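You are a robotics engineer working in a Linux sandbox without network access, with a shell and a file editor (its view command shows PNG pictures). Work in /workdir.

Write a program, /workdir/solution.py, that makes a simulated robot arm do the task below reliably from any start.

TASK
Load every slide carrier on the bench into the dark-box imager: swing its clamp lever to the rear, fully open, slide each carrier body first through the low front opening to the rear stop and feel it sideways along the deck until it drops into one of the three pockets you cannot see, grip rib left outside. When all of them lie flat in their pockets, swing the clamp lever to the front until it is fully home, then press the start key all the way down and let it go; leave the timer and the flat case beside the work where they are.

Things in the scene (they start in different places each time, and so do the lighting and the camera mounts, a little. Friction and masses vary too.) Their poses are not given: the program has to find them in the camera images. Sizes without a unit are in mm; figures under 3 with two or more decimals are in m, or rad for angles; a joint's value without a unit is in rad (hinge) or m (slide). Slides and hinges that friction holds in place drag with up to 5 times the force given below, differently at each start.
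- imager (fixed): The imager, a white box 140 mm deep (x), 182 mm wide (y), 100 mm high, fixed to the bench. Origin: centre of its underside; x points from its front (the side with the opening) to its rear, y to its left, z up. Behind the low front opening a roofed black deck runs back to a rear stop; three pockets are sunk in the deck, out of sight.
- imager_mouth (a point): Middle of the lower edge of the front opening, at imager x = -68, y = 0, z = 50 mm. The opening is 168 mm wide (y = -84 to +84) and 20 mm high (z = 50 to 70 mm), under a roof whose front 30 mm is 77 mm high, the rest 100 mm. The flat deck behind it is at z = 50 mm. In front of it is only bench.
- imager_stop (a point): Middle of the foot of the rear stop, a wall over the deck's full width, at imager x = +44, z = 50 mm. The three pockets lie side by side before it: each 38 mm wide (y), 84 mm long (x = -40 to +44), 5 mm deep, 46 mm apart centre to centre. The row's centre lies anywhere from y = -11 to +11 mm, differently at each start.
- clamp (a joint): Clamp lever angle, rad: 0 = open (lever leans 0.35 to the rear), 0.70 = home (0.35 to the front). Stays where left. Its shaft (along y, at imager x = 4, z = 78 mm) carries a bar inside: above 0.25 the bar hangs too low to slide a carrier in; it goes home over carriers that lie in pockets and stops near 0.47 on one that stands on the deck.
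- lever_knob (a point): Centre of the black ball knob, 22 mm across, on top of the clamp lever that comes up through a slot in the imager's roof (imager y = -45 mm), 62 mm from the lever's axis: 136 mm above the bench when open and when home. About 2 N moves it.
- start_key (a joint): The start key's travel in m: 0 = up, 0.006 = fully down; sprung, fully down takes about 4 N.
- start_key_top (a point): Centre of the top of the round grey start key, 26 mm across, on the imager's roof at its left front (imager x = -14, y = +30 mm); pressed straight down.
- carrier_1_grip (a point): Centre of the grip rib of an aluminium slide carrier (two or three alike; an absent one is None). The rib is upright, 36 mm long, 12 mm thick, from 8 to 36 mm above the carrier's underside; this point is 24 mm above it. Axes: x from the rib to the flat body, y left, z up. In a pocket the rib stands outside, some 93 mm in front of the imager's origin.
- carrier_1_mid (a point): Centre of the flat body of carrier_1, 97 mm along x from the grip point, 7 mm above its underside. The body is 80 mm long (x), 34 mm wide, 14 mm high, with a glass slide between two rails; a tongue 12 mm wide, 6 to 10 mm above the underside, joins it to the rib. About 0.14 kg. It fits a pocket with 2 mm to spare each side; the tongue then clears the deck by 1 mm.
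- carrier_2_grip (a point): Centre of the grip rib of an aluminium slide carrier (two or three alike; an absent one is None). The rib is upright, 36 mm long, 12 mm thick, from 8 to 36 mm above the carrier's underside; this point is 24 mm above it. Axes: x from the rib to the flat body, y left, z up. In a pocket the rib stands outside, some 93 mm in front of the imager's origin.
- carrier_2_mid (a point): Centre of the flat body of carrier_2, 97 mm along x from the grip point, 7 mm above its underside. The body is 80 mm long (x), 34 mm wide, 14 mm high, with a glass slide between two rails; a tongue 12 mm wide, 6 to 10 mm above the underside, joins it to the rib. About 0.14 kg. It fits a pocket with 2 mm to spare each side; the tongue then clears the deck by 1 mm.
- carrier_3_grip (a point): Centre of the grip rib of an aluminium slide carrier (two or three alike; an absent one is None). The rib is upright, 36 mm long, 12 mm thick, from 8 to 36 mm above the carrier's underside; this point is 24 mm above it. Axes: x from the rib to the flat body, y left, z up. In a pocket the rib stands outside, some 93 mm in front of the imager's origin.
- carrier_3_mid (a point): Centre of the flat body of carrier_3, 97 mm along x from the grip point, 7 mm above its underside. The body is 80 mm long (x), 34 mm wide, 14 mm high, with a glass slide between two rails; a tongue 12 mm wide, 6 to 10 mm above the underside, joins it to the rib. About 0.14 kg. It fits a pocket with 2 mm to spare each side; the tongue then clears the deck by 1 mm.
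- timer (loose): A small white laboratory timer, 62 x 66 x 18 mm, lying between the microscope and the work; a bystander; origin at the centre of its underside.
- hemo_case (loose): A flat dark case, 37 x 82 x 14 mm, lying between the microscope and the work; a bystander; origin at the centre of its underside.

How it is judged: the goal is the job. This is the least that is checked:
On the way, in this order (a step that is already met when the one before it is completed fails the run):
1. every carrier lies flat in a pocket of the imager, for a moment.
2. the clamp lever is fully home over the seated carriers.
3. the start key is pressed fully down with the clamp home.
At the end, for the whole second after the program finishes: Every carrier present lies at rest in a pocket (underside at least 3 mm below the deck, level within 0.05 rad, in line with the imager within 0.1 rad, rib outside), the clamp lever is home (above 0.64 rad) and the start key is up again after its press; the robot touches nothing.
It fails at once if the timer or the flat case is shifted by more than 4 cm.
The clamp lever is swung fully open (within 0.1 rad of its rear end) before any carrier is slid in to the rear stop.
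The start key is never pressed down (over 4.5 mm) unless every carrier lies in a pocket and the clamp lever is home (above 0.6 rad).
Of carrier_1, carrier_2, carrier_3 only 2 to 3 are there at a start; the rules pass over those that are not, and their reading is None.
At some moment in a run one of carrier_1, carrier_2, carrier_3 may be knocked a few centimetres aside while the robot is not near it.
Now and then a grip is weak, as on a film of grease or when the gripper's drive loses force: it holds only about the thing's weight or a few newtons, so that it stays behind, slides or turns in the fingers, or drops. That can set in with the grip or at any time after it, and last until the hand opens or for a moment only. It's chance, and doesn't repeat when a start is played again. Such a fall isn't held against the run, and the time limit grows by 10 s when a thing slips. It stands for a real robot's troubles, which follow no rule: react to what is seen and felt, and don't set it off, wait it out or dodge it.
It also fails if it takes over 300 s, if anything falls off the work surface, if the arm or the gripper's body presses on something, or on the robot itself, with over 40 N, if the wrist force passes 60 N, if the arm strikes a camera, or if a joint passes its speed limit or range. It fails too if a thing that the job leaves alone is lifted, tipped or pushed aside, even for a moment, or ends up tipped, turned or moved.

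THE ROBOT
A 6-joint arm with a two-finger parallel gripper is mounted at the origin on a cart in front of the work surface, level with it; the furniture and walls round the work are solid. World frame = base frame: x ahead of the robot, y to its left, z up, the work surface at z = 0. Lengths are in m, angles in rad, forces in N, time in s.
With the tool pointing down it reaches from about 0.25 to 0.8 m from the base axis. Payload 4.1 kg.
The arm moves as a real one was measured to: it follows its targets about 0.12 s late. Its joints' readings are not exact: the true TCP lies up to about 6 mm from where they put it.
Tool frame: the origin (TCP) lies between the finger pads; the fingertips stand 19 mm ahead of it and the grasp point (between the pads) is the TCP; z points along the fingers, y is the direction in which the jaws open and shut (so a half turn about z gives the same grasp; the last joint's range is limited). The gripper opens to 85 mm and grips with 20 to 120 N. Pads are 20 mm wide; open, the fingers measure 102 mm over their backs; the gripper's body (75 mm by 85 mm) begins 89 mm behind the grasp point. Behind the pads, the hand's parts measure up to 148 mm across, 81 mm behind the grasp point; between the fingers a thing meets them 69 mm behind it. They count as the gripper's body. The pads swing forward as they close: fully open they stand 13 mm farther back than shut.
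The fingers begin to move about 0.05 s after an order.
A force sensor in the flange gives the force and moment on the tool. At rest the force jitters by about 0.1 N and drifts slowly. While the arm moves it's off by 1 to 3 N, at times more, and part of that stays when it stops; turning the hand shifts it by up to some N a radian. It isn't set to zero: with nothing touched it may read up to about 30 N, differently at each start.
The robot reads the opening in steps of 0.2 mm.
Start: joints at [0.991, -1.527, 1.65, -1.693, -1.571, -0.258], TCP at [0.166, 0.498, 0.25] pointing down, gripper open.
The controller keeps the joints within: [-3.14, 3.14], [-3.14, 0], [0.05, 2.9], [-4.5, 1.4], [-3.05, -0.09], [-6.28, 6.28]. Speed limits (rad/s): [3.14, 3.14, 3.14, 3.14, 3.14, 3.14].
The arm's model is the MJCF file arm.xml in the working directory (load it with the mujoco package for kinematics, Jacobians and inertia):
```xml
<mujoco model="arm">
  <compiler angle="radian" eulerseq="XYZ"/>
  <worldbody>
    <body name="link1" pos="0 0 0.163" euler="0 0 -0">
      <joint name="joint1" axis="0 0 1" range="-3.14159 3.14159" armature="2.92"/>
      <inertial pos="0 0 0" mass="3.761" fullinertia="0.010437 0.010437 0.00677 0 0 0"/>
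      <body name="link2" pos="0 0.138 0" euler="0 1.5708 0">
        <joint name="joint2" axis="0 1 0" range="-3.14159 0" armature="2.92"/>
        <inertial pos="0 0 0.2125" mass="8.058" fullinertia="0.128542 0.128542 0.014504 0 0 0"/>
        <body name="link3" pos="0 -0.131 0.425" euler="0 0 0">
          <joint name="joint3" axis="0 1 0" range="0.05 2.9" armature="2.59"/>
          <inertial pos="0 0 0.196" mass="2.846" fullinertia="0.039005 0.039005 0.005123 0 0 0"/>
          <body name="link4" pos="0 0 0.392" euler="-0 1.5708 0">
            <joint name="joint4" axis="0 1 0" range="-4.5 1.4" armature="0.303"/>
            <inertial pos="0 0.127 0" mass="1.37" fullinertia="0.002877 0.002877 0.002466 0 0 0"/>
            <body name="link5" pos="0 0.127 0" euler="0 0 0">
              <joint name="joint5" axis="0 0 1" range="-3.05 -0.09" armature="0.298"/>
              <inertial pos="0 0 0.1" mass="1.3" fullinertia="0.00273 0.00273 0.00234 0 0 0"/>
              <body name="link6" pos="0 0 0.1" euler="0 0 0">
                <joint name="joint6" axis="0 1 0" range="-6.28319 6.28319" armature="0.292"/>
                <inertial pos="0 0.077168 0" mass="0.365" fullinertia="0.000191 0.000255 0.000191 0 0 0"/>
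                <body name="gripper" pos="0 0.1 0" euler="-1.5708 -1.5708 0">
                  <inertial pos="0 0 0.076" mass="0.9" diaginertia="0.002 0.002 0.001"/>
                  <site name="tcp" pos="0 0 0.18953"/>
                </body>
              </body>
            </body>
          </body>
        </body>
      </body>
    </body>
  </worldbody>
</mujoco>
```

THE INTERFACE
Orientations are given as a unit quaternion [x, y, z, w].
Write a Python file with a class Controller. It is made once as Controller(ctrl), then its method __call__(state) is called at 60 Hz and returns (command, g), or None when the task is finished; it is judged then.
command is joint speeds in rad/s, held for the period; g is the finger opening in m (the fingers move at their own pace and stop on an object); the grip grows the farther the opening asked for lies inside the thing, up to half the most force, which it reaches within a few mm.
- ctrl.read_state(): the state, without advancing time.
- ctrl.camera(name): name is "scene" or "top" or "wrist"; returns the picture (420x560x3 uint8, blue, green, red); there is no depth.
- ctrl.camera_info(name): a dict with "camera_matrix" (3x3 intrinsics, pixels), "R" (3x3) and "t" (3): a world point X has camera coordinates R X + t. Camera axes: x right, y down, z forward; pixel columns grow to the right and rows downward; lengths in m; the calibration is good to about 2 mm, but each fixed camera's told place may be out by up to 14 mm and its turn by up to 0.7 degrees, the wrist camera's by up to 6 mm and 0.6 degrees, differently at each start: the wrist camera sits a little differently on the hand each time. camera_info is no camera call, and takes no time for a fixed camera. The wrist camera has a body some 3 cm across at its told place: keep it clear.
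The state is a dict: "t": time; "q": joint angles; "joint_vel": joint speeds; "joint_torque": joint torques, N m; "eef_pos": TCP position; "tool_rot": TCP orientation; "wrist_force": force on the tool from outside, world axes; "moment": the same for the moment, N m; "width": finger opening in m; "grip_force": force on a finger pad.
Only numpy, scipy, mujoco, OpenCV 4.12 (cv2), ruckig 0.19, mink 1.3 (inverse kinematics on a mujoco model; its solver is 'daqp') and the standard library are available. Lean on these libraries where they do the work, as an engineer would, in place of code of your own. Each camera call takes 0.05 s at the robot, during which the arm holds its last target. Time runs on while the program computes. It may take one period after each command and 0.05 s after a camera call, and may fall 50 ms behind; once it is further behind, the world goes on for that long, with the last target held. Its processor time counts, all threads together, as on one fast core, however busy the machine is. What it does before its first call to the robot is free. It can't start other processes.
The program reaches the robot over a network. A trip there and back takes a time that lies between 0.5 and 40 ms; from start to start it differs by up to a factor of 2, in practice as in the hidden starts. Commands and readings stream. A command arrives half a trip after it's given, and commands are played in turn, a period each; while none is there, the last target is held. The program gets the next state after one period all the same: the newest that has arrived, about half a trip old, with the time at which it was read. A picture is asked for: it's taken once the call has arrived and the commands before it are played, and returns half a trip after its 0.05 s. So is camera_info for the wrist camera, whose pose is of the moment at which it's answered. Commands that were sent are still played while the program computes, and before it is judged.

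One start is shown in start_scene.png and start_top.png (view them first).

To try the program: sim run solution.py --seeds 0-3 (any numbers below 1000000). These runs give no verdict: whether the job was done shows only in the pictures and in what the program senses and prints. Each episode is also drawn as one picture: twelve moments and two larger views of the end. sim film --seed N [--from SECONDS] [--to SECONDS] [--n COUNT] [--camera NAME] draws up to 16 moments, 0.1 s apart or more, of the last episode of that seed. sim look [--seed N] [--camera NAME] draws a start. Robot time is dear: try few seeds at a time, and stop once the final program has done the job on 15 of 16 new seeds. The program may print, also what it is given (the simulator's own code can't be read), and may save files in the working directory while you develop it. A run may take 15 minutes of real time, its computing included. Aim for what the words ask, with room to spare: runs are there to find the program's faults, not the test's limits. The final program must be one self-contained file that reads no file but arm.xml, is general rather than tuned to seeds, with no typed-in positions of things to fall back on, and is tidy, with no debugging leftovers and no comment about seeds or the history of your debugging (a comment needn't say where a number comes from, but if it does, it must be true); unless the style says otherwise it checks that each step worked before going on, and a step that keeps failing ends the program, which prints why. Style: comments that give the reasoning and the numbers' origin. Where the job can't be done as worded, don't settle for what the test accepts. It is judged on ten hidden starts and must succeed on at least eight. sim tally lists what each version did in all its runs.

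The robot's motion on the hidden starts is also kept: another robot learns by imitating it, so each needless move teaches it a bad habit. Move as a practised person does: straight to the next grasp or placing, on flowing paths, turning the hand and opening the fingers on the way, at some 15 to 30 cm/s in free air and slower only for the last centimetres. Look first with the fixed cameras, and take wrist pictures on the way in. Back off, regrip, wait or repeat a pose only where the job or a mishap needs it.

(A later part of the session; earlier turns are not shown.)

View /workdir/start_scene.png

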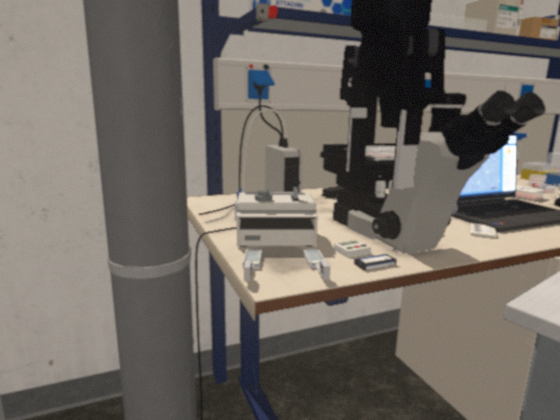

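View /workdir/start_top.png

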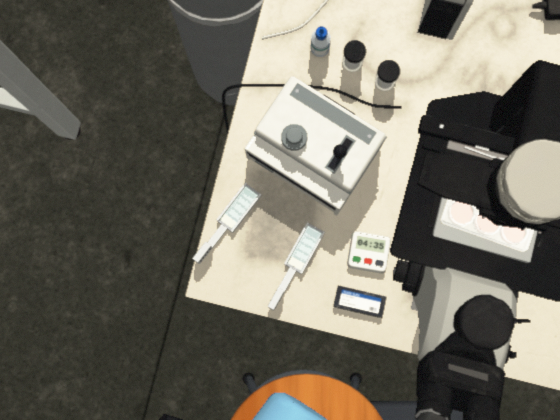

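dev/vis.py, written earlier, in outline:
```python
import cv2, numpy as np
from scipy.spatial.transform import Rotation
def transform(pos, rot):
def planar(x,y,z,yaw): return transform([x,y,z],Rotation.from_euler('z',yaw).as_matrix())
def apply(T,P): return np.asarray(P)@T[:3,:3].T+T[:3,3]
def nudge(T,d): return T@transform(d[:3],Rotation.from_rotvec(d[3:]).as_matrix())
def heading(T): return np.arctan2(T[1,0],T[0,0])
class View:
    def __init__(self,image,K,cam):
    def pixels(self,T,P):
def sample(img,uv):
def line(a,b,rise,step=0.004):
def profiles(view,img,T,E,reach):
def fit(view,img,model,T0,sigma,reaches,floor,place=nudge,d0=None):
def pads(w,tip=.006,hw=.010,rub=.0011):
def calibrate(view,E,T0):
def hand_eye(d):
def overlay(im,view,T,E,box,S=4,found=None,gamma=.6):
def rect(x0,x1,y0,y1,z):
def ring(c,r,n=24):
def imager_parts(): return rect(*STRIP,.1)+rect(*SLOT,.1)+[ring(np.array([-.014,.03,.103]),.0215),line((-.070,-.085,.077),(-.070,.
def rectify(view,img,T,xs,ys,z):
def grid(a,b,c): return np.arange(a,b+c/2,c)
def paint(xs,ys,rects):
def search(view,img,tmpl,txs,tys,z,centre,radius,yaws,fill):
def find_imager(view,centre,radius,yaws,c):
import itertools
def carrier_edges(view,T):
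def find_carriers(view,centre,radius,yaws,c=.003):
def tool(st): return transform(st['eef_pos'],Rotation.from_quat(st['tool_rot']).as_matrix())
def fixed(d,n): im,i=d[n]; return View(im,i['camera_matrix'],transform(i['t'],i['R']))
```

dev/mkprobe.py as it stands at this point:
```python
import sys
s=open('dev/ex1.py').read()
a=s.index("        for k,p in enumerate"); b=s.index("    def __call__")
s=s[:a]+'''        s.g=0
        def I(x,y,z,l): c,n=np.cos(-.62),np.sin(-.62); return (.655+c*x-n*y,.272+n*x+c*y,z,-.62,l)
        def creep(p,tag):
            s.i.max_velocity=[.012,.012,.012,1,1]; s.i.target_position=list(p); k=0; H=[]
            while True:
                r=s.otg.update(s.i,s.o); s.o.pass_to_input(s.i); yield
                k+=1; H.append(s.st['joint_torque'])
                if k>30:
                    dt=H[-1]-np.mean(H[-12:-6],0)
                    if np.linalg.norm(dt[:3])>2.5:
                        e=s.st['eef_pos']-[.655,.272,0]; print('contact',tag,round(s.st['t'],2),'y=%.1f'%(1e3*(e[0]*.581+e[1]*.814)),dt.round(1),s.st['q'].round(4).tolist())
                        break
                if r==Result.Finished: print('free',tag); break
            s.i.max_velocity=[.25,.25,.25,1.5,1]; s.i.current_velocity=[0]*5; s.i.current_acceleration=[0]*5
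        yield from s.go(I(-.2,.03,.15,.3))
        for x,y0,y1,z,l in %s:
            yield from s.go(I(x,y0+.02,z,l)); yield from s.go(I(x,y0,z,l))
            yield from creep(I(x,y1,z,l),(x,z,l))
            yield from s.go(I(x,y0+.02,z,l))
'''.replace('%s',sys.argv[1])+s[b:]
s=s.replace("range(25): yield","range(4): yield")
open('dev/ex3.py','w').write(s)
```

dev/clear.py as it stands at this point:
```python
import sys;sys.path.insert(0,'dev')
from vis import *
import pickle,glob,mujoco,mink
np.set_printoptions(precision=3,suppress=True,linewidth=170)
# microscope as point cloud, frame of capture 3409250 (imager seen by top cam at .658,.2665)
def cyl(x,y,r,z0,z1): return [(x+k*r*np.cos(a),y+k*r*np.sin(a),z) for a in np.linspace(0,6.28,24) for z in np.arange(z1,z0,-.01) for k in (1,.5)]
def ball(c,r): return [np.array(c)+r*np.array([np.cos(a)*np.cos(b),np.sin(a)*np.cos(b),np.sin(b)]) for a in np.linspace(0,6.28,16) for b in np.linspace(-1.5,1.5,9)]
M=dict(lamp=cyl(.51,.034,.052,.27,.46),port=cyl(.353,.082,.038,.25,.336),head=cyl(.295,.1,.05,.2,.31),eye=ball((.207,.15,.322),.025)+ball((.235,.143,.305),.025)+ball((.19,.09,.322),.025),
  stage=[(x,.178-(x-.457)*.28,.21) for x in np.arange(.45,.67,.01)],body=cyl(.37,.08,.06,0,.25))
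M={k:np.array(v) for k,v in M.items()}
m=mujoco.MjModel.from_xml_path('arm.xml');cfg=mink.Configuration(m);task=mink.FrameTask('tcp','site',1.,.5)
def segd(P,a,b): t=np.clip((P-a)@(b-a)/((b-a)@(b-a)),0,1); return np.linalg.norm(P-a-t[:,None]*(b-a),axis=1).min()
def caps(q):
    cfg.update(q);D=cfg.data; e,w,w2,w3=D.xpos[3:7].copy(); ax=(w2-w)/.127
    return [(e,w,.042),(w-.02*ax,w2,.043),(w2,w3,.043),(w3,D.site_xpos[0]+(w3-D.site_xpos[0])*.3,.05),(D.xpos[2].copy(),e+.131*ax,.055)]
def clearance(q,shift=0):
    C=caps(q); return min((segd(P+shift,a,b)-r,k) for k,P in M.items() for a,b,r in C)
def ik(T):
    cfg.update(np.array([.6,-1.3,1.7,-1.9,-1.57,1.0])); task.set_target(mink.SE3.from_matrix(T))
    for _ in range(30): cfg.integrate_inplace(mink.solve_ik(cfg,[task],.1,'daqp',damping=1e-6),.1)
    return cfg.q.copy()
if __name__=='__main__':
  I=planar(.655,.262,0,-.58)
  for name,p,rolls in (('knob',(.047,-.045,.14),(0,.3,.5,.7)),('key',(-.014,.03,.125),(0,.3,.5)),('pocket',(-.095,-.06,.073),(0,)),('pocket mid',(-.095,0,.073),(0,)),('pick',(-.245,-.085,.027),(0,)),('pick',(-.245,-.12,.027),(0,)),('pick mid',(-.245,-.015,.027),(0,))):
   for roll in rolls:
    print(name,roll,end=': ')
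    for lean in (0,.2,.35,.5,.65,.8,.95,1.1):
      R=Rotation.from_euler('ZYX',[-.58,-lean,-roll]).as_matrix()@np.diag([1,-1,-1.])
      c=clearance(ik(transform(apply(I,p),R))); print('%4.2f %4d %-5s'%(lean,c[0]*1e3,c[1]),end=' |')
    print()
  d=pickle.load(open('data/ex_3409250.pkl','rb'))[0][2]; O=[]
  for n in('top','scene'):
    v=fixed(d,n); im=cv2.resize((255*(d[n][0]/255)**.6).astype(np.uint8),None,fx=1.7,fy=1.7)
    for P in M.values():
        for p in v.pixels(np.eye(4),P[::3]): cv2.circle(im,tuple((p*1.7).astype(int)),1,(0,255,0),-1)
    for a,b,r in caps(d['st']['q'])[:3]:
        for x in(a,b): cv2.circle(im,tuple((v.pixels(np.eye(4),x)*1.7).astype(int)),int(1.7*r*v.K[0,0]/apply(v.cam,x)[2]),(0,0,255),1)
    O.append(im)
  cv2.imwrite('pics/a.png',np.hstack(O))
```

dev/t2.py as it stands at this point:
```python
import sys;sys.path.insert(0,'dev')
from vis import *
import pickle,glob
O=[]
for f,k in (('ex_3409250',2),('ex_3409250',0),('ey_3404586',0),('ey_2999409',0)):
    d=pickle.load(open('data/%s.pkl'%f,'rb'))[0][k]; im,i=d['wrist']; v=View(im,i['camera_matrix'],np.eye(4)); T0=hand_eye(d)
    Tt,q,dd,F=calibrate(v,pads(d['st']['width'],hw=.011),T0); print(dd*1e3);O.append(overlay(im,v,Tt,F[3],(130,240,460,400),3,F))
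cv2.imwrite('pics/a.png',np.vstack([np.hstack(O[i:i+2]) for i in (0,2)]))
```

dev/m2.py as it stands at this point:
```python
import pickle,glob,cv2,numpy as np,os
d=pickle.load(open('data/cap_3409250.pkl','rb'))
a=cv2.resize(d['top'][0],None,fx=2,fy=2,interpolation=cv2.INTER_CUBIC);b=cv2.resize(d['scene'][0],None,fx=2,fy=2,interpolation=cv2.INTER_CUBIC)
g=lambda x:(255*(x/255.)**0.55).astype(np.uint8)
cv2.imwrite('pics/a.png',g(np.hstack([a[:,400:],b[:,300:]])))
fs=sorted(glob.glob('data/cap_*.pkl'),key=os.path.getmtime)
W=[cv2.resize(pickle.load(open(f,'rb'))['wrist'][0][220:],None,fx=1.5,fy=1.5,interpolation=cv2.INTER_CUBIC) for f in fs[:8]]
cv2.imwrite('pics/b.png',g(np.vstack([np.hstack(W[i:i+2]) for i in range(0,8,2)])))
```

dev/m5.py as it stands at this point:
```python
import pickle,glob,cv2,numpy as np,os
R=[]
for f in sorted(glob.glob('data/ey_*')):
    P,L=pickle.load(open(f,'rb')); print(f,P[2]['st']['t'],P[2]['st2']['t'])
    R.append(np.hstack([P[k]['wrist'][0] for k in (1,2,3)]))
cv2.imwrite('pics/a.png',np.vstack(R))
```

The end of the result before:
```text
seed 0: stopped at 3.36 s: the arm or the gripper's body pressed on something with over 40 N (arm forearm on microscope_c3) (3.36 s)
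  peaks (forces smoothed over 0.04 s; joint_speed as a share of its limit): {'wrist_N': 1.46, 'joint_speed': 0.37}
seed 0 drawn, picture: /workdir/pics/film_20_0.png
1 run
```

```bash
cd /workdir; cat > dev/replay.py <<'E'
import sys;sys.path.insert(0,'dev')
from clear import *
import importlib
d=pickle.load(open('data/cap_3409250.pkl','rb'))
class C:
    def camera(s,n): return None
    def camera_info(s,n): return d[n][1]
c=importlib.import_module('ex3').Controller(C()); t=.225; 
while t<3.4:
    c(d['st']); t+=1/60
    if t>3.0 and len(c.log)%2==0: q=c.log[-1][2]; K=caps(q); print(round(t,2),np.array(c.log[-1][1]),K[0][0],K[0][1],clearance(q))
E
python dev/replay.py; sim film --seed 0 --from 3.2 --n 2 --camera top;  sim film --seed 0 --from 3.2 --n 2 --camera scene
```

View /workdir/pics/film_20_0.png

```text
3.02 [ 0.585  0.346  0.072 -0.62   0.2  ] [0.184 0.087 0.536] [0.498 0.224 0.345] (np.float64(0.05663034128982974), 'port')
3.06 [ 0.585  0.346  0.072 -0.62   0.2  ] [0.184 0.087 0.536] [0.498 0.224 0.345] (np.float64(0.05661356578779935), 'port')
3.09 [ 0.585  0.346  0.072 -0.62   0.2  ] [0.183 0.087 0.536] [0.498 0.223 0.345] (np.float64(0.05649603029285125), 'port')
3.12 [ 0.585  0.346  0.072 -0.62   0.2  ] [0.183 0.087 0.537] [0.497 0.223 0.345] (np.float64(0.05617606328439804), 'port')
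3.16 [ 0.584  0.344  0.072 -0.62   0.2  ] [0.182 0.086 0.537] [0.496 0.222 0.345] (np.float64(0.05555259020848547), 'port')
3.19 [ 0.583  0.343  0.072 -0.62   0.2  ] [0.181 0.085 0.538] [0.495 0.22  0.345] (np.float64(0.05461372631170464), 'port')
3.22 [ 0.581  0.341  0.072 -0.62   0.2  ] [0.179 0.084 0.539] [0.493 0.218 0.345] (np.float64(0.05344817149853676), 'port')
3.26 [ 0.58   0.338  0.072 -0.62   0.2  ] [0.178 0.083 0.54 ] [0.491 0.216 0.345] (np.float64(0.052153429749421144), 'port')
3.29 [ 0.578  0.336  0.072 -0.62   0.2  ] [0.176 0.082 0.541] [0.489 0.214 0.345] (np.float64(0.05083277644241551), 'port')
3.32 [ 0.576  0.334  0.072 -0.62   0.2  ] [0.174 0.081 0.542] [0.487 0.212 0.345] (np.float64(0.04959578994070767), 'port')
3.36 [ 0.575  0.332  0.072 -0.62   0.2  ] [0.173 0.08  0.543] [0.485 0.21  0.345] (np.float64(0.04855756804352416), 'port')
3.39 [ 0.574  0.331  0.072 -0.62   0.2  ] [0.172 0.079 0.543] [0.484 0.209 0.345] (np.float64(0.04783413186988298), 'port')
picture: /workdir/pics/part_0_0.png
picture: /workdir/pics/part_1_0.png
```

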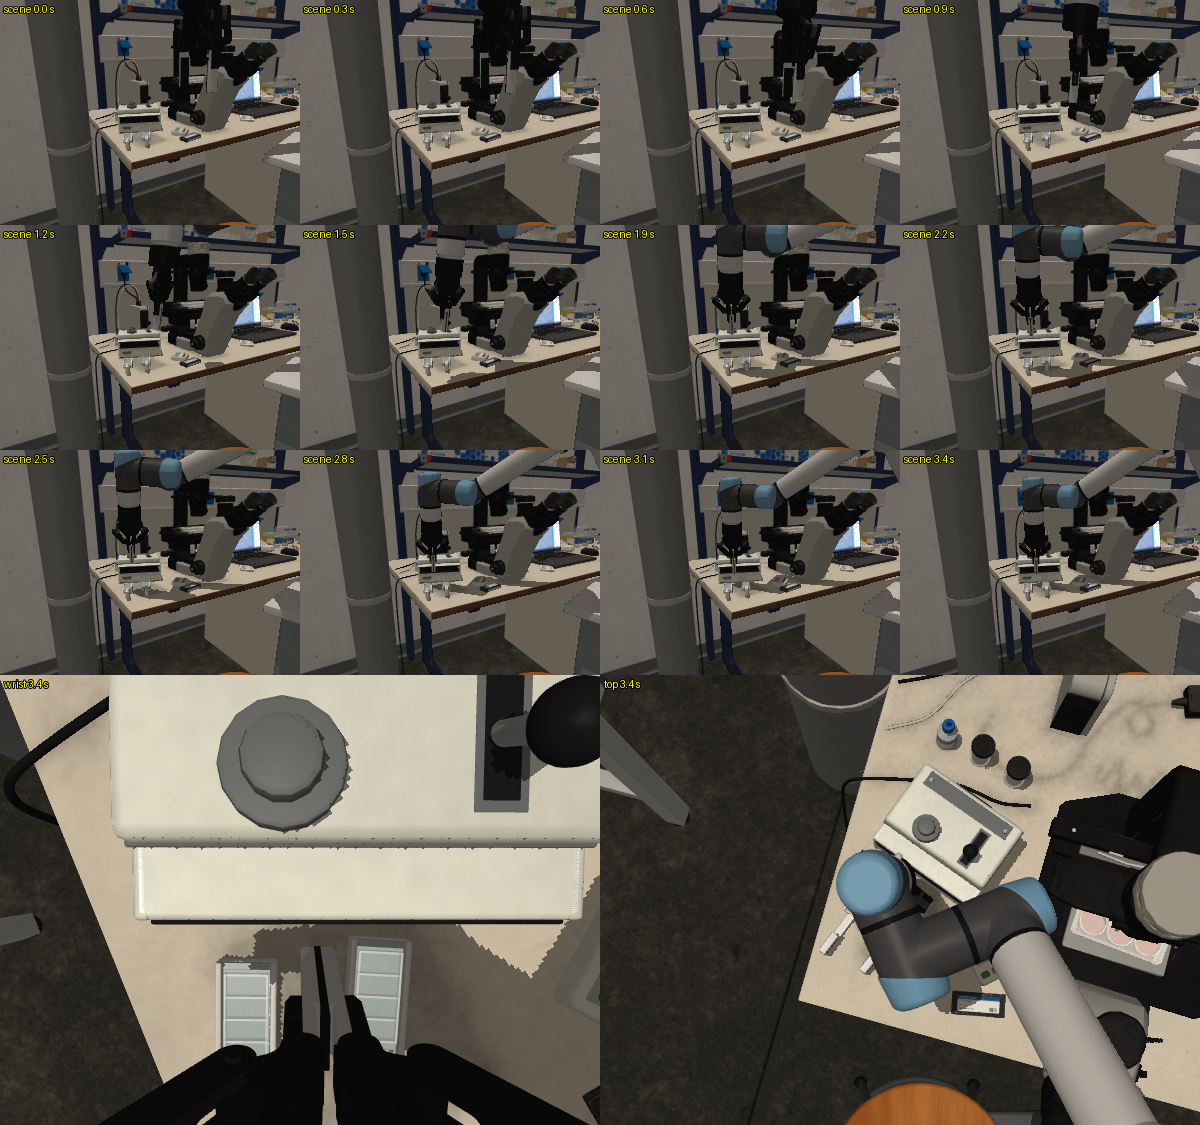

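```bash
cd /workdir; python dev/mkprobe.py "[(-.1,0.0,-.1,.072,l) for l in (1.15,.95,.75,.55)]+[(-.1,0.02,-.1,.072,.38)]"; sed -i 's/I(-.2,.03,.15,.3)/I(-.2,.03,.15,.8)/' dev/ex3.py; sim run dev/ex3.py --seeds 0
```

```text
seed 0: stopped at 19.15 s: the arm or the gripper's body pressed on something with over 40 N (arm forearm on microscope_c28) (19.15 s)
  peaks (forces smoothed over 0.04 s; joint_speed as a share of its limit): {'wrist_N': 1.5, 'joint_speed': 0.49}
  printed:
    free (-0.1, 0.072, 1.15)
    contact (-0.1, 0.072, 0.95) 19.06 y=-90.4 [-1.3 -0.7  2.6 -0.   0.   0. ] [0.6094, -1.0677, 2.1039, -3.045, -2.4441, 1.0224]
seed 0 drawn, picture: /workdir/pics/film_21_0.png
1 run
```

```bash
cd /workdir; python - <<'E'
s=open('dev/mkprobe.py').read()
s=s.replace("                        break\n","                        p=list(s.i.current_position); p[0]+=.003*.581; p[1]+=.003*.814; s.i.current_position=p; break\n").replace("[.012,.012,.012,1,1]","[.009,.009,.009,1,1]").replace(">2.5",">2.0").replace("I(-.2,.03,.15,.3)","I(-.2,-.03,.12,1.)")
open('dev/mkprobe.py','w').write(s)
E
python dev/mkprobe.py "[(-.255,-.075,-.135,.04,l) for l in (1.2,1.05,.9)]+[(-.255,-.06,-.135,.04,.75),(-.2,-.06,-.065,.09,.75),(-.1,-.045,-.1,.072,.75)]"; sim run dev/ex3.py --seeds 0
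```

```text
seed 0: ran (44.81 s)
  peaks (forces smoothed over 0.04 s; joint_speed as a share of its limit): {'wrist_N': 1.47, 'joint_speed': 0.45}
  printed:
    free (-0.255, 0.04, 1.2)
    free (-0.255, 0.04, 1.05)
    free (-0.255, 0.04, 0.9)
    free (-0.255, 0.04, 0.75)
    free (-0.2, 0.09, 0.75)
    contact (-0.1, 0.072, 0.75) 42.71 y=-95.4 [-1.  -0.1  2.1 -0.  -0.  -0. ] [0.5341, -1.1869, 2.0927, -2.8374, -2.2437, 1.0267]
seed 0 drawn, picture: /workdir/pics/film_22_0.png
1 run
```

```bash
cd /workdir; python - <<'E'
s=open('dev/clear.py').read()
s=s.replace("M={k:","M['slid']=[(x,.172-(x-.5)*.28-dy,z) for x in np.arange(.49,.6,.01) for dy in (0,.02,.04) for z in (.3,.32,.34,.355)]\nM={k:")
open('dev/clear.py','w').write(s)
E
cat > dev/t8.py <<'E'
import sys;sys.path.insert(0,'dev')
from clear import *
for q in ([0.6094, -1.0677, 2.1039, -3.045, -2.4441, 1.0224],[0.5341, -1.1869, 2.0927, -2.8374, -2.2437, 1.0267]): print(clearance(np.array(q)),caps(np.array(q))[0])
I=planar(.655,.272,0,-.62)
def pose(p,lean,roll=0,yaw=0): return transform(apply(I,p),Rotation.from_euler('ZYX',[-.62+yaw,-lean,-roll]).as_matrix()@np.diag([1,-1,-1.]))
print('c3',clearance(ik(pose((-.1,.012,.072),.2))),clearance(ik(pose((-.12,-.012,.1),0))))
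print('free',clearance(ik(pose((-.255,-.135,.04),.75))),clearance(ik(pose((-.1,-.1,.072),1.15))))
for name,p in (('knob',(.047,-.045,.14)),('knobf',(-.03,-.045,.135)),('key',(-.014,.03,.125))):
  for roll in (0,.2,.35,.5,.65):
    print(name,roll,end=': ')
    for lean in (0,.2,.35,.5,.65,.8,.95):
      c=clearance(ik(pose(p,lean,roll))); print('%4.2f %4d %-5s'%(lean,c[0]*1e3,c[1]),end=' |')
    print()
for yaw in (-.3,-.6,-.9,-1.2,-1.57):
    print('yaw',yaw,end=': ')
    for lean in (.35,.5,.65,.8,.95):
      c=min(clearance(ik(pose(p,lean,0,yaw))) for p in((.047,-.045,.14),(-.03,-.045,.135))); print('%4.2f %4d %-5s'%(lean,c[0]*1e3,c[1]),end=' |')
    print()
E
python dev/t8.py
```

```text
(np.float64(-0.003809821036305519), 'eye') (array([0.164, 0.123, 0.535]), array([0.328, 0.237, 0.198]), 0.042)
(np.float64(-0.008755713578928452), 'head') (array([0.133, 0.087, 0.557]), array([0.342, 0.21 , 0.249]), 0.042)
c3 (np.float64(-0.01625159353834726), 'slid') (np.float64(-0.00846994468237685), 'slid')
free (np.float64(0.004600152232567406), 'eye') (np.float64(0.0009669869742925177), 'eye')
knob 0: 0.00  -39 lamp  |0.20  -34 lamp  |0.35  -26 lamp  |0.50  -36 slid  |0.65  -29 slid  |0.80  -19 slid  |0.95   -3 stage |
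knob 0.2: 0.00  -34 lamp  |0.20   -5 lamp  |0.35    2 slid  |0.50  -22 slid  |0.65  -25 slid  |0.80  -12 slid  |0.95    8 slid  |
knob 0.35: 0.00  -14 lamp  |0.20   11 lamp  |0.35   13 slid  |0.50    5 slid  |0.65    0 slid  |0.80    7 slid  |0.95   24 slid  |
knob 0.5: 0.00  -23 eye   |0.20    4 eye   |0.35   21 eye   |0.50   23 slid  |0.65   16 slid  |0.80   18 slid  |0.95   28 slid  |
knob 0.65: 0.00  -31 eye   |0.20  -14 eye   |0.35    1 eye   |0.50   13 eye   |0.65   22 slid  |0.80   25 slid  |0.95   31 slid  |
knobf 0: 0.00  -32 lamp  |0.20   -9 lamp  |0.35   -8 slid  |0.50   -6 slid  |0.65   11 slid  |0.80   27 port  |0.95   18 head  |
knobf 0.2: 0.00    5 lamp  |0.20   19 slid  |0.35    4 slid  |0.50   -6 slid  |0.65    8 slid  |0.80   31 slid  |0.95   54 slid  |
knobf 0.35: 0.00   23 lamp  |0.20   34 slid  |0.35   30 slid  |0.50   30 slid  |0.65   37 slid  |0.80   52 slid  |0.95   67 slid  |
knobf 0.5: 0.00   16 eye   |0.20   40 eye   |0.35   46 slid  |0.50   48 slid  |0.65   55 slid  |0.80   66 slid  |0.95   79 slid  |
knobf 0.65: 0.00   -1 eye   |0.20   19 eye   |0.35   33 eye   |0.50   44 eye   |0.65   53 eye   |0.80   59 eye   |0.95   63 eye   |
key 0: 0.00    4 lamp  |0.20    0 slid  |0.35   -6 slid  |0.50    0 slid  |0.65   15 slid  |0.80   36 slid  |0.95   53 head  |
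key 0.2: 0.00   15 eye   |0.20   38 slid  |0.35   34 slid  |0.50   35 slid  |0.65   47 slid  |0.80   64 slid  |0.95   78 eye   |
key 0.35: 0.00   -3 eye   |0.20   22 eye   |0.35   37 eye   |0.50   50 eye   |0.65   60 eye   |0.80   66 eye   |0.95   69 eye   |
key 0.5: 0.00  -10 eye   |0.20    6 eye   |0.35   21 eye   |0.50   34 eye   |0.65   44 eye   |0.80   52 eye   |0.95   57 eye   |
key 0.65: 0.00  -16 slid  |0.20    4 port  |0.35   15 eye   |0.50   23 eye   |0.65   32 eye   |0.80   39 eye   |0.95   45 eye   |
yaw -0.3: 0.35   -2 slid  |0.50  -22 slid  |0.65  -31 slid  |0.80  -13 slid  |0.95    8 slid  |
yaw -0.6: 0.35    7 lamp  |0.50   -3 slid  |0.65    4 slid  |0.80    7 slid  |0.95   20 slid  |
yaw -0.9: 0.35    6 lamp  |0.50   20 slid  |0.65   26 slid  |0.80   22 slid  |0.95   22 eye   |
yaw -1.2: 0.35    0 lamp  |0.50    9 eye   |0.65   -1 eye   |0.80   -6 eye   |0.95   -7 slid  |
yaw -1.57: 0.35  -14 lamp  |0.50  -23 eye   |0.65  -31 eye   |0.80  -39 slid  |0.95  -39 slid  |
```

```bash
cd /workdir; cat > dev/t9.py <<'E'
import sys;sys.path.insert(0,'dev')
from clear import *
E=np.concatenate(imager_parts())
d0=pickle.load(open('data/cap_3409250.pkl','rb')); v0=fixed(d0,'top')
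xs,ys=grid(-.15,.15,.002),grid(-.06,.06,.002); tm=np.log(rectify(v0,v0.grey,planar(.55,.13,0,0),xs,ys,.21))
Is=[]
for f in sorted(glob.glob('data/cap_*')):
    d=pickle.load(open(f,'rb')); v=fixed(d,'top')
    T=find_imager(v,(.65,.27,0),.06,grid(-.8,-.4,.04),.004)[0][1]; T=fit(v,v.grey,E,T,[.01,.01,1e-4,1e-4,1e-4,.05],(4,2,2),.04)[0]
    s,U=search(v,np.log(v.grey),tm,xs,ys,.21,(.55,.13,0),.05,grid(-.12,.12,.01),4.)[0]
    rel=planar(.55,.13,0,0)@inv(U)@T; Is.append(rel)
    print(f,round(s,2),xyzy(U)[[0,1,3]],xyzy(rel)[[0,1,3]])
I=planar(.656,.27,0,-.6); R_=[]
for yaw in (-.6,-.75,-.9,-1.05):
 for lean in (.5,.65,.8,.95,1.1):
  for roll in (-.3,-.15,0,.15,.3):
    R=Rotation.from_euler('ZYX',[yaw,-lean,-roll]).as_matrix()@np.diag([1,-1,-1.]); j=R[:,1]*np.sign(R[0,1])
    c=min(clearance(ik(I@transform(np.array(k)+s*.0195*j-.011*R[:,2],R))) for k,s in (((.03,-.045,.136),1),((.027,-.045,.136),-1),((-.025,-.045,.136),-1)))
    R_.append((round(c[0]*1e3),c[1],yaw,lean,roll,j.round(2)))
for r in sorted(R_,key=lambda r:-r[0])[:25]: print(r)
E
python dev/t9.py
```

```text
data/cap_2999409.pkl 0.97 [544.123 125.822  30.   ] [ 659.809  266.354 -598.121]
data/cap_3074765.pkl 0.99 [548.   129.98  10.  ] [ 652.125  260.439 -606.286]
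data/cap_3228916.pkl 0.97 [528.004 129.56   20.   ] [ 646.913  271.117 -633.732]
data/cap_3253891.pkl 0.98 [541.94 135.92  10.  ] [ 668.14   264.075 -618.474]
data/cap_3268334.pkl 0.99 [546.201 119.922  20.   ] [ 645.525  264.071 -566.612]
data/cap_3271446.pkl 0.99 [544.08 121.94  10.  ] [ 651.995  284.236 -538.55 ]
data/cap_3366615.pkl 0.98 [540.  129.9  10. ] [ 664.865  278.488 -603.055]
data/cap_3404586.pkl 0.98 [530. 136.  -0.] [ 665.918  270.307 -617.368]
data/cap_3409250.pkl 1.0 [550. 130.  -0.] [ 658.877  266.348 -626.898]
data/cap_3420510.pkl 0.99 [533.821 147.839  10.   ] [ 656.585  283.524 -516.811]
data/cap_3429686.pkl 0.98 [555.879 136.119  20.   ] [ 669.15   264.358 -552.301]
data/cap_3463294.pkl 0.98 [553.959 132.08   20.   ] [ 653.651  266.977 -633.069]
(54, 'slid', -0.75, 1.1, -0.3, array([0.46, 0.88, 0.13]))
(52, 'slid', -0.9, 1.1, -0.3, array([0.58, 0.8 , 0.13]))
(51, 'slid', -0.6, 1.1, -0.15, array([0.45, 0.89, 0.07]))
(50, 'slid', -0.6, 1.1, 0, array([0.56, 0.83, 0.  ]))
(50, 'slid', -0.75, 1.1, -0.15, array([0.58, 0.81, 0.07]))
(41, 'eye', -1.05, 1.1, -0.3, array([0.7 , 0.7 , 0.13]))
(39, 'eye', -0.9, 1.1, -0.15, array([0.69, 0.72, 0.07]))
(38, 'slid', -0.9, 0.95, -0.3, array([0.6 , 0.78, 0.17]))
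(38, 'slid', -1.05, 0.95, -0.3, array([0.71, 0.68, 0.17]))
(37, 'eye', -0.75, 1.1, 0, array([ 0.68,  0.73, -0.  ]))
(36, 'slid', -0.6, 0.95, 0, array([0.56, 0.83, 0.  ]))
(36, 'eye', -0.6, 0.95, 0.15, array([ 0.66,  0.75, -0.09]))
(36, 'slid', -0.75, 0.95, -0.15, array([0.59, 0.81, 0.09]))
(36, 'slid', -0.75, 0.95, 0, array([0.68, 0.73, 0.  ]))
(36, 'slid', -0.9, 0.95, -0.15, array([0.7 , 0.71, 0.09]))
(35, 'eye', -0.6, 1.1, 0.15, array([ 0.67,  0.74, -0.07]))
(30, 'slid', -0.6, 0.65, 0.15, array([ 0.63,  0.77, -0.12]))
(30, 'slid', -0.6, 0.8, 0.15, array([ 0.65,  0.76, -0.1 ]))
(30, 'slid', -1.05, 0.8, -0.15, array([0.8 , 0.58, 0.1 ]))
(29, 'slid', -0.75, 0.8, 0, array([ 0.68,  0.73, -0.  ]))
(29, 'eye', -0.9, 0.65, 0, array([ 0.78,  0.62, -0.  ]))
(29, 'slid', -1.05, 0.65, -0.15, array([0.81, 0.57, 0.12]))
(28, 'slid', -0.6, 0.5, 0.15, array([ 0.62,  0.78, -0.13]))
(27, 'slid', -0.9, 0.5, 0, array([0.78, 0.62, 0.  ]))
(27, 'slid', -0.9, 0.8, -0.15, array([0.71, 0.7 , 0.1 ]))
```

```bash
cd /workdir; cat > dev/ex4.py <<'E'
import sys; sys.path.insert(0,'/workdir/dev')
from vis import *
import pickle, mujoco, mink
from ruckig import Ruckig, InputParameter, Trajectory
DT=1/60; LEAN=1.0
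def rot(yaw,lean): return Rotation.from_euler('ZY',[yaw,-lean]).as_matrix()@np.diag([1,-1,-1.])
class Stroke:
    def __init__(s,delta,speed):
        s.delta=delta; s.L=max(np.linalg.norm(delta[:3]),.16*np.linalg.norm(delta[3:]),1e-6); i=InputParameter(1)
        i.target_position=[s.L]; i.max_velocity=[speed]; i.max_acceleration=[.9]; i.max_jerk=[7.]
        s.tr=Trajectory(1); Ruckig(1).calculate(i,s.tr); s.t=0; s.s=0
    def step(s):
        s.t+=DT; n=s.tr.at_time(min(s.t,s.tr.duration))[0][0]; d=(n-s.s)/s.L*s.delta; s.s=n; return d
class Controller:
    def __init__(s, ctrl):
        s.c=ctrl; s.m=mujoco.MjModel.from_xml_path('arm.xml'); s.cfg=mink.Configuration(s.m)
        s.task=mink.FrameTask('tcp','site',1.0,0.5); s.gen=None; s.log=[]; s.pics=[]; s.g=0.085; s.strokes=[]; s.tag=''
    def go(s,p,v=.25,blend=0):
        k=Stroke(np.array(p)-s.goal,v); s.goal=np.array(p); s.strokes.append(k)
        while k in s.strokes and k.L-k.s>blend: yield
    def wait(s,t):
        for _ in range(int(t/DT)): yield
    def at(s,x,y,z,yaw=0): return np.r_[apply(s.I,[x,y,z]),heading(s.I)+yaw,LEAN]
    def F(s): return s.I[:3,:3].T@(s.st['wrist_force']-s.f0)
    def pos(s): return apply(inv(s.I),s.st['eef_pos'])
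    def halt(s): s.strokes=[]; s.p[:3]=s.st['eef_pos']; s.goal=s.p.copy()
    def guard(s,p,v,test):
        for _ in s.go(p,v):
            yield
            if test(): print(s.tag,'hit',s.pos()*1e3,s.F()); s.halt(); return True
        print(s.tag,'no hit',s.pos()*1e3,s.F())
    def look(s):
        im=s.c.camera('wrist'); st=s.c.read_state(); v=View(im,s.K,s.H@inv(tool(st))); s.pics.append((s.tag,im,v.cam,st)); s.save(); return v
    def save(s): pickle.dump(dict(pics=s.pics,log=s.log,I=s.I,K=s.K,H=s.H),open('/workdir/data/run.pkl','wb'))
    def run(s):
        np.set_printoptions(precision=1,suppress=True)
        d={'st':s.st}
        for n in ('top','wrist'): d[n]=(s.c.camera(n), s.c.camera_info(n))
        s.K=d['wrist'][1]['camera_matrix']; s.H=calibrate(View(d['wrist'][0],s.K,np.eye(4)),pads(.0854),hand_eye(d))[0]
        v=fixed(d,'top'); E=np.concatenate(imager_parts())
        T=find_imager(v,(.55,.3,0),.3,grid(-1.6,1.6,.08),.005)[0][1]; s.I=T=fit(v,v.grey,E,T,[.01,.01,1e-4,1e-4,1e-4,.05],(4,2,2),.04)[0]
        cs=[inv(T)@fit(v,v.blue,lambda U:carrier_edges(v,U),C,[.005,.005,1e-4,1e-4,1e-4,.05],(3,2),.015)[0] for sc,C in find_carriers(v,apply(T,[-.17,0,0]),.17,heading(T)+grid(-.6,.6,.075)) if sc>.7]
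        s.g=0; s.tag='look'
        yield from s.go(s.at(-.14,.03,.19,-.6)); yield from s.wait(.3)
        v=s.look(); U=find_imager(v,T[:3,3],.04,[heading(T)],.002)[0][1]
        s.I,q,_,_=fit(v,v.grey,E,U,[.01,.01,.005,1e-4,1e-4,.03],(6,3,2),.04); print(xyzy(T),xyzy(s.I),q)
        R=rot(-.75,LEAN); j=R[:,1]*np.sign(R[0,1])
        def kn(a,side): return s.at(*(np.array([.004+.062*np.sin(.35-a),-.045,.078+.062*np.cos(.35-a)])+side*.019*j-.011*R[:,2]),-.75)
        yield from s.go(kn(.85,-1),blend=.002); s.f0=s.st['wrist_force'].copy(); s.tag='lever'
        for a in (.6,.45,.3,.15,.08): yield from s.go(kn(a,-1),.04,.001)
        yield from s.guard(kn(-.1,-1),.006,lambda:s.F()[0]<-16); print('nominal',apply(inv(s.I),kn(0,-1)[:3])*1e3)
        yield from s.wait(.2); s.tag='topick'
        yield from s.go(kn(.3,-1)+[0,0,.02,0,0],.15,.01)
        C=max(cs,key=lambda C:C[1,3]); C=s.I@C
        pick=lambda dx,z:np.r_[apply(C,[dx,0,z]),heading(C),LEAN]
        s.g=.03
        yield from s.go(pick(-.04,.085)); yield from s.wait(.3); v=s.look()
        C,q,_,_=fit(v,v.blue,lambda U:carrier_edges(v,U),C,[.005,.005,1e-4,1e-4,1e-4,.05],(8,4,2),.015); print('carrier',q,xyzy(inv(s.I)@C))
        yield from s.go(pick(-.006,.027),.12); s.tag='grip'; yield from s.wait(.2); s.g=0; yield from s.wait(.6); s.look()
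        s.tag='lift'
        yield from s.go(pick(-.006,.080),.15); yield from s.wait(.4); s.look()
        s.tag='mouth'
        yield from s.go(s.at(-.068-.137-.006-.012,.031,.080),.1); yield from s.wait(.4); s.look(); s.f0=s.st['wrist_force'].copy(); s.tag='insert'
        if not (yield from s.guard(s.at(-.106,.031,.080),.05,lambda:np.linalg.norm(s.F())>6)):
          s.tag='stop'
          yield from s.guard(s.at(-.092,.031,.080),.008,lambda:s.F()[0]<-5)
          x=s.pos()[0]-.002
          yield from s.go(s.at(x,.031,.080),.02); yield from s.wait(.4); s.look(); s.f0=s.st['wrist_force'].copy(); s.tag='down'
          yield from s.guard(s.at(x,.031,.068),.004,lambda:s.F()[2]>4); s.tag='slide'
          for k in range(400):
            f=s.F(); dz=np.clip((f[2]-3)*.003,-.01,.01)
            s.p[:3]+=s.I[:3,:3]@[0,.008,dz]*DT; yield
            if f[1]<-6 or s.pos()[1]>.062: break
          s.halt(); s.tag='in'; yield from s.wait(.4); s.look()
        s.g=.026; yield from s.wait(.4); s.tag='rel'; s.look()
        yield from s.go(s.goal+np.r_[-.05*rot(s.goal[3],LEAN)[:,2],0,0]); yield from s.wait(.3); s.tag='back';s.look()
    def __call__(s, st):
        s.st=st
        if s.gen is None:
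            s.cfg.update(st['q']); R=Rotation.from_quat(st['tool_rot']).as_matrix()
            s.p=np.r_[st['eef_pos'],np.arctan2(R[1,0],R[0,0]),0]; s.goal=s.p.copy(); s.gen=s.run()
        try: next(s.gen)
        except StopIteration: s.save(); return None
        for k in s.strokes: s.p+=k.step()
        s.strokes=[k for k in s.strokes if k.t<k.tr.duration]
        q0=s.cfg.q.copy(); s.task.set_target(mink.SE3.from_matrix(transform(s.p[:3],rot(*s.p[3:]))))
        for _ in range(2): s.cfg.integrate_inplace(mink.solve_ik(s.cfg,[s.task],DT,'daqp',damping=1e-6),DT)
        s.log.append((st,s.p.copy(),s.g,s.tag))
        return (s.cfg.q-q0)/DT, s.g
E
sim run dev/ex4.py --seeds 0
cat > dev/plot.py <<'E'
import sys;sys.path.insert(0,'dev')
from clear import *
def plot(D,t0,t1,out):
    L=[l for l in D['log'] if t0<=l[0]['t']<=t1]; I=D['I']; t=np.array([l[0]['t'] for l in L])
    P=np.array([apply(inv(I),l[0]['eef_pos']) for l in L])*1e3; Cm=np.array([apply(inv(I),l[1][:3]) for l in L])*1e3
    F=np.array([l[0]['wrist_force'] for l in L])@I[:3,:3]; Mo=np.array([l[0]['moment'] for l in L])@I[:3,:3]
    sp=np.r_[0,np.linalg.norm(np.diff(P,axis=0),axis=1)/np.maximum(np.diff(t),1e-3)]
    rows=[('x',np.c_[P[:,0],Cm[:,0]]),('y',np.c_[P[:,1],Cm[:,1]]),('z',np.c_[P[:,2],Cm[:,2]]),('F',F-F[0]),('M',Mo-Mo[0]),('w,grip',np.array([[l[0]['width']*1e3,l[0]['grip_force']] for l in L])),('speed',sp[:,None])]
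    W,H=1600,170; im=np.full((H*len(rows)+20,W,3),255,np.uint8); X=60+(t-t[0])/(t[-1]-t[0])*(W-70)
    for r,(n,Y) in enumerate(rows):
        lo,hi=Y.min(),Y.max()+1e-6
        for v in np.linspace(lo,hi,5): y=int(r*H+H-10-(v-lo)/(hi-lo)*(H-25)); cv2.line(im,(60,y),(W,y),(225,)*3); cv2.putText(im,'%.4g'%round(v,2),(2,y),0,.4,(0,0,0))
        for c,col in zip(Y.T,((0,0,220),(0,160,0),(220,0,0))): cv2.polylines(im,[np.c_[X,r*H+H-10-(c-lo)/(hi-lo)*(H-25)].astype(np.int32)],False,col)
        cv2.putText(im,n,(65,r*H+25),0,.6,(0,0,0))
    for k in range(len(L)):
        if k==0 or L[k][3]!=L[k-1][3]: cv2.line(im,(int(X[k]),0),(int(X[k]),H*len(rows)),(180,)*3); cv2.putText(im,L[k][3],(int(X[k]),10),0,.4,(0,0,0)); cv2.putText(im,'%.1f'%t[k],(int(X[k]),H*len(rows)+12),0,.4,(0,0,0))
    cv2.imwrite(out,im)
def sheet(ims,out,n=3):
    ims=list(ims)+[0*ims[0]]*(-len(ims)%n); cv2.imwrite(out,np.vstack([np.hstack(ims[i:i+n]) for i in range(0,len(ims),n)]))
if __name__=='__main__':
    D=pickle.load(open('data/%s.pkl'%sys.argv[1],'rb')); plot(D,float(sys.argv[2]),float(sys.argv[3]),'pics/b.png')
    sheet([cv2.putText(p[1].copy(),'%s %.1f'%(p[0],p[3]['t']),(5,20),0,.6,(0,255,0)) for p in D['pics']],'pics/a.png')
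    print(min((clearance(l[0]['q']),l[0]['t']) for l in D['log'][::4]))
E
python dev/plot.py run 0 99
```

View /workdir/pics/a.png

View /workdir/pics/b.png

```text
seed 0: ran (24.68 s, 0.19 s of it while the program computed)
  peaks (forces smoothed over 0.04 s; joint_speed as a share of its limit): {'wrist_N': 21.09, 'joint_speed': 0.68}
  printed:
    [ 658.9  266.2    0.  -625.5   -0.     0. ] [ 648.   273.8    3.8 -625.     0.     0. ] 0.6684210526315789
    lever hit [  8.1 -52.5 141.5] [-16.   -3.9  13.8]
    nominal [  5.5 -52.6 142.2]
    carrier 0.7843137254901961 [-237.4   50.9    0.    -3.9    0.    -0. ]
    insert no hit [-108.5   31.    79.7] [-0.  -0.7  0.1]
    stop hit [-101.2   31.    79.7] [-6.1 -1.6  1. ]
    down hit [-103.1   31.1   76.8] [-1.1 -0.9  4.2]
seed 0 drawn, picture: /workdir/pics/film_23_0.png
1 run
((np.float64(0.05199187864401495), 'slid'), 6.6667)
```

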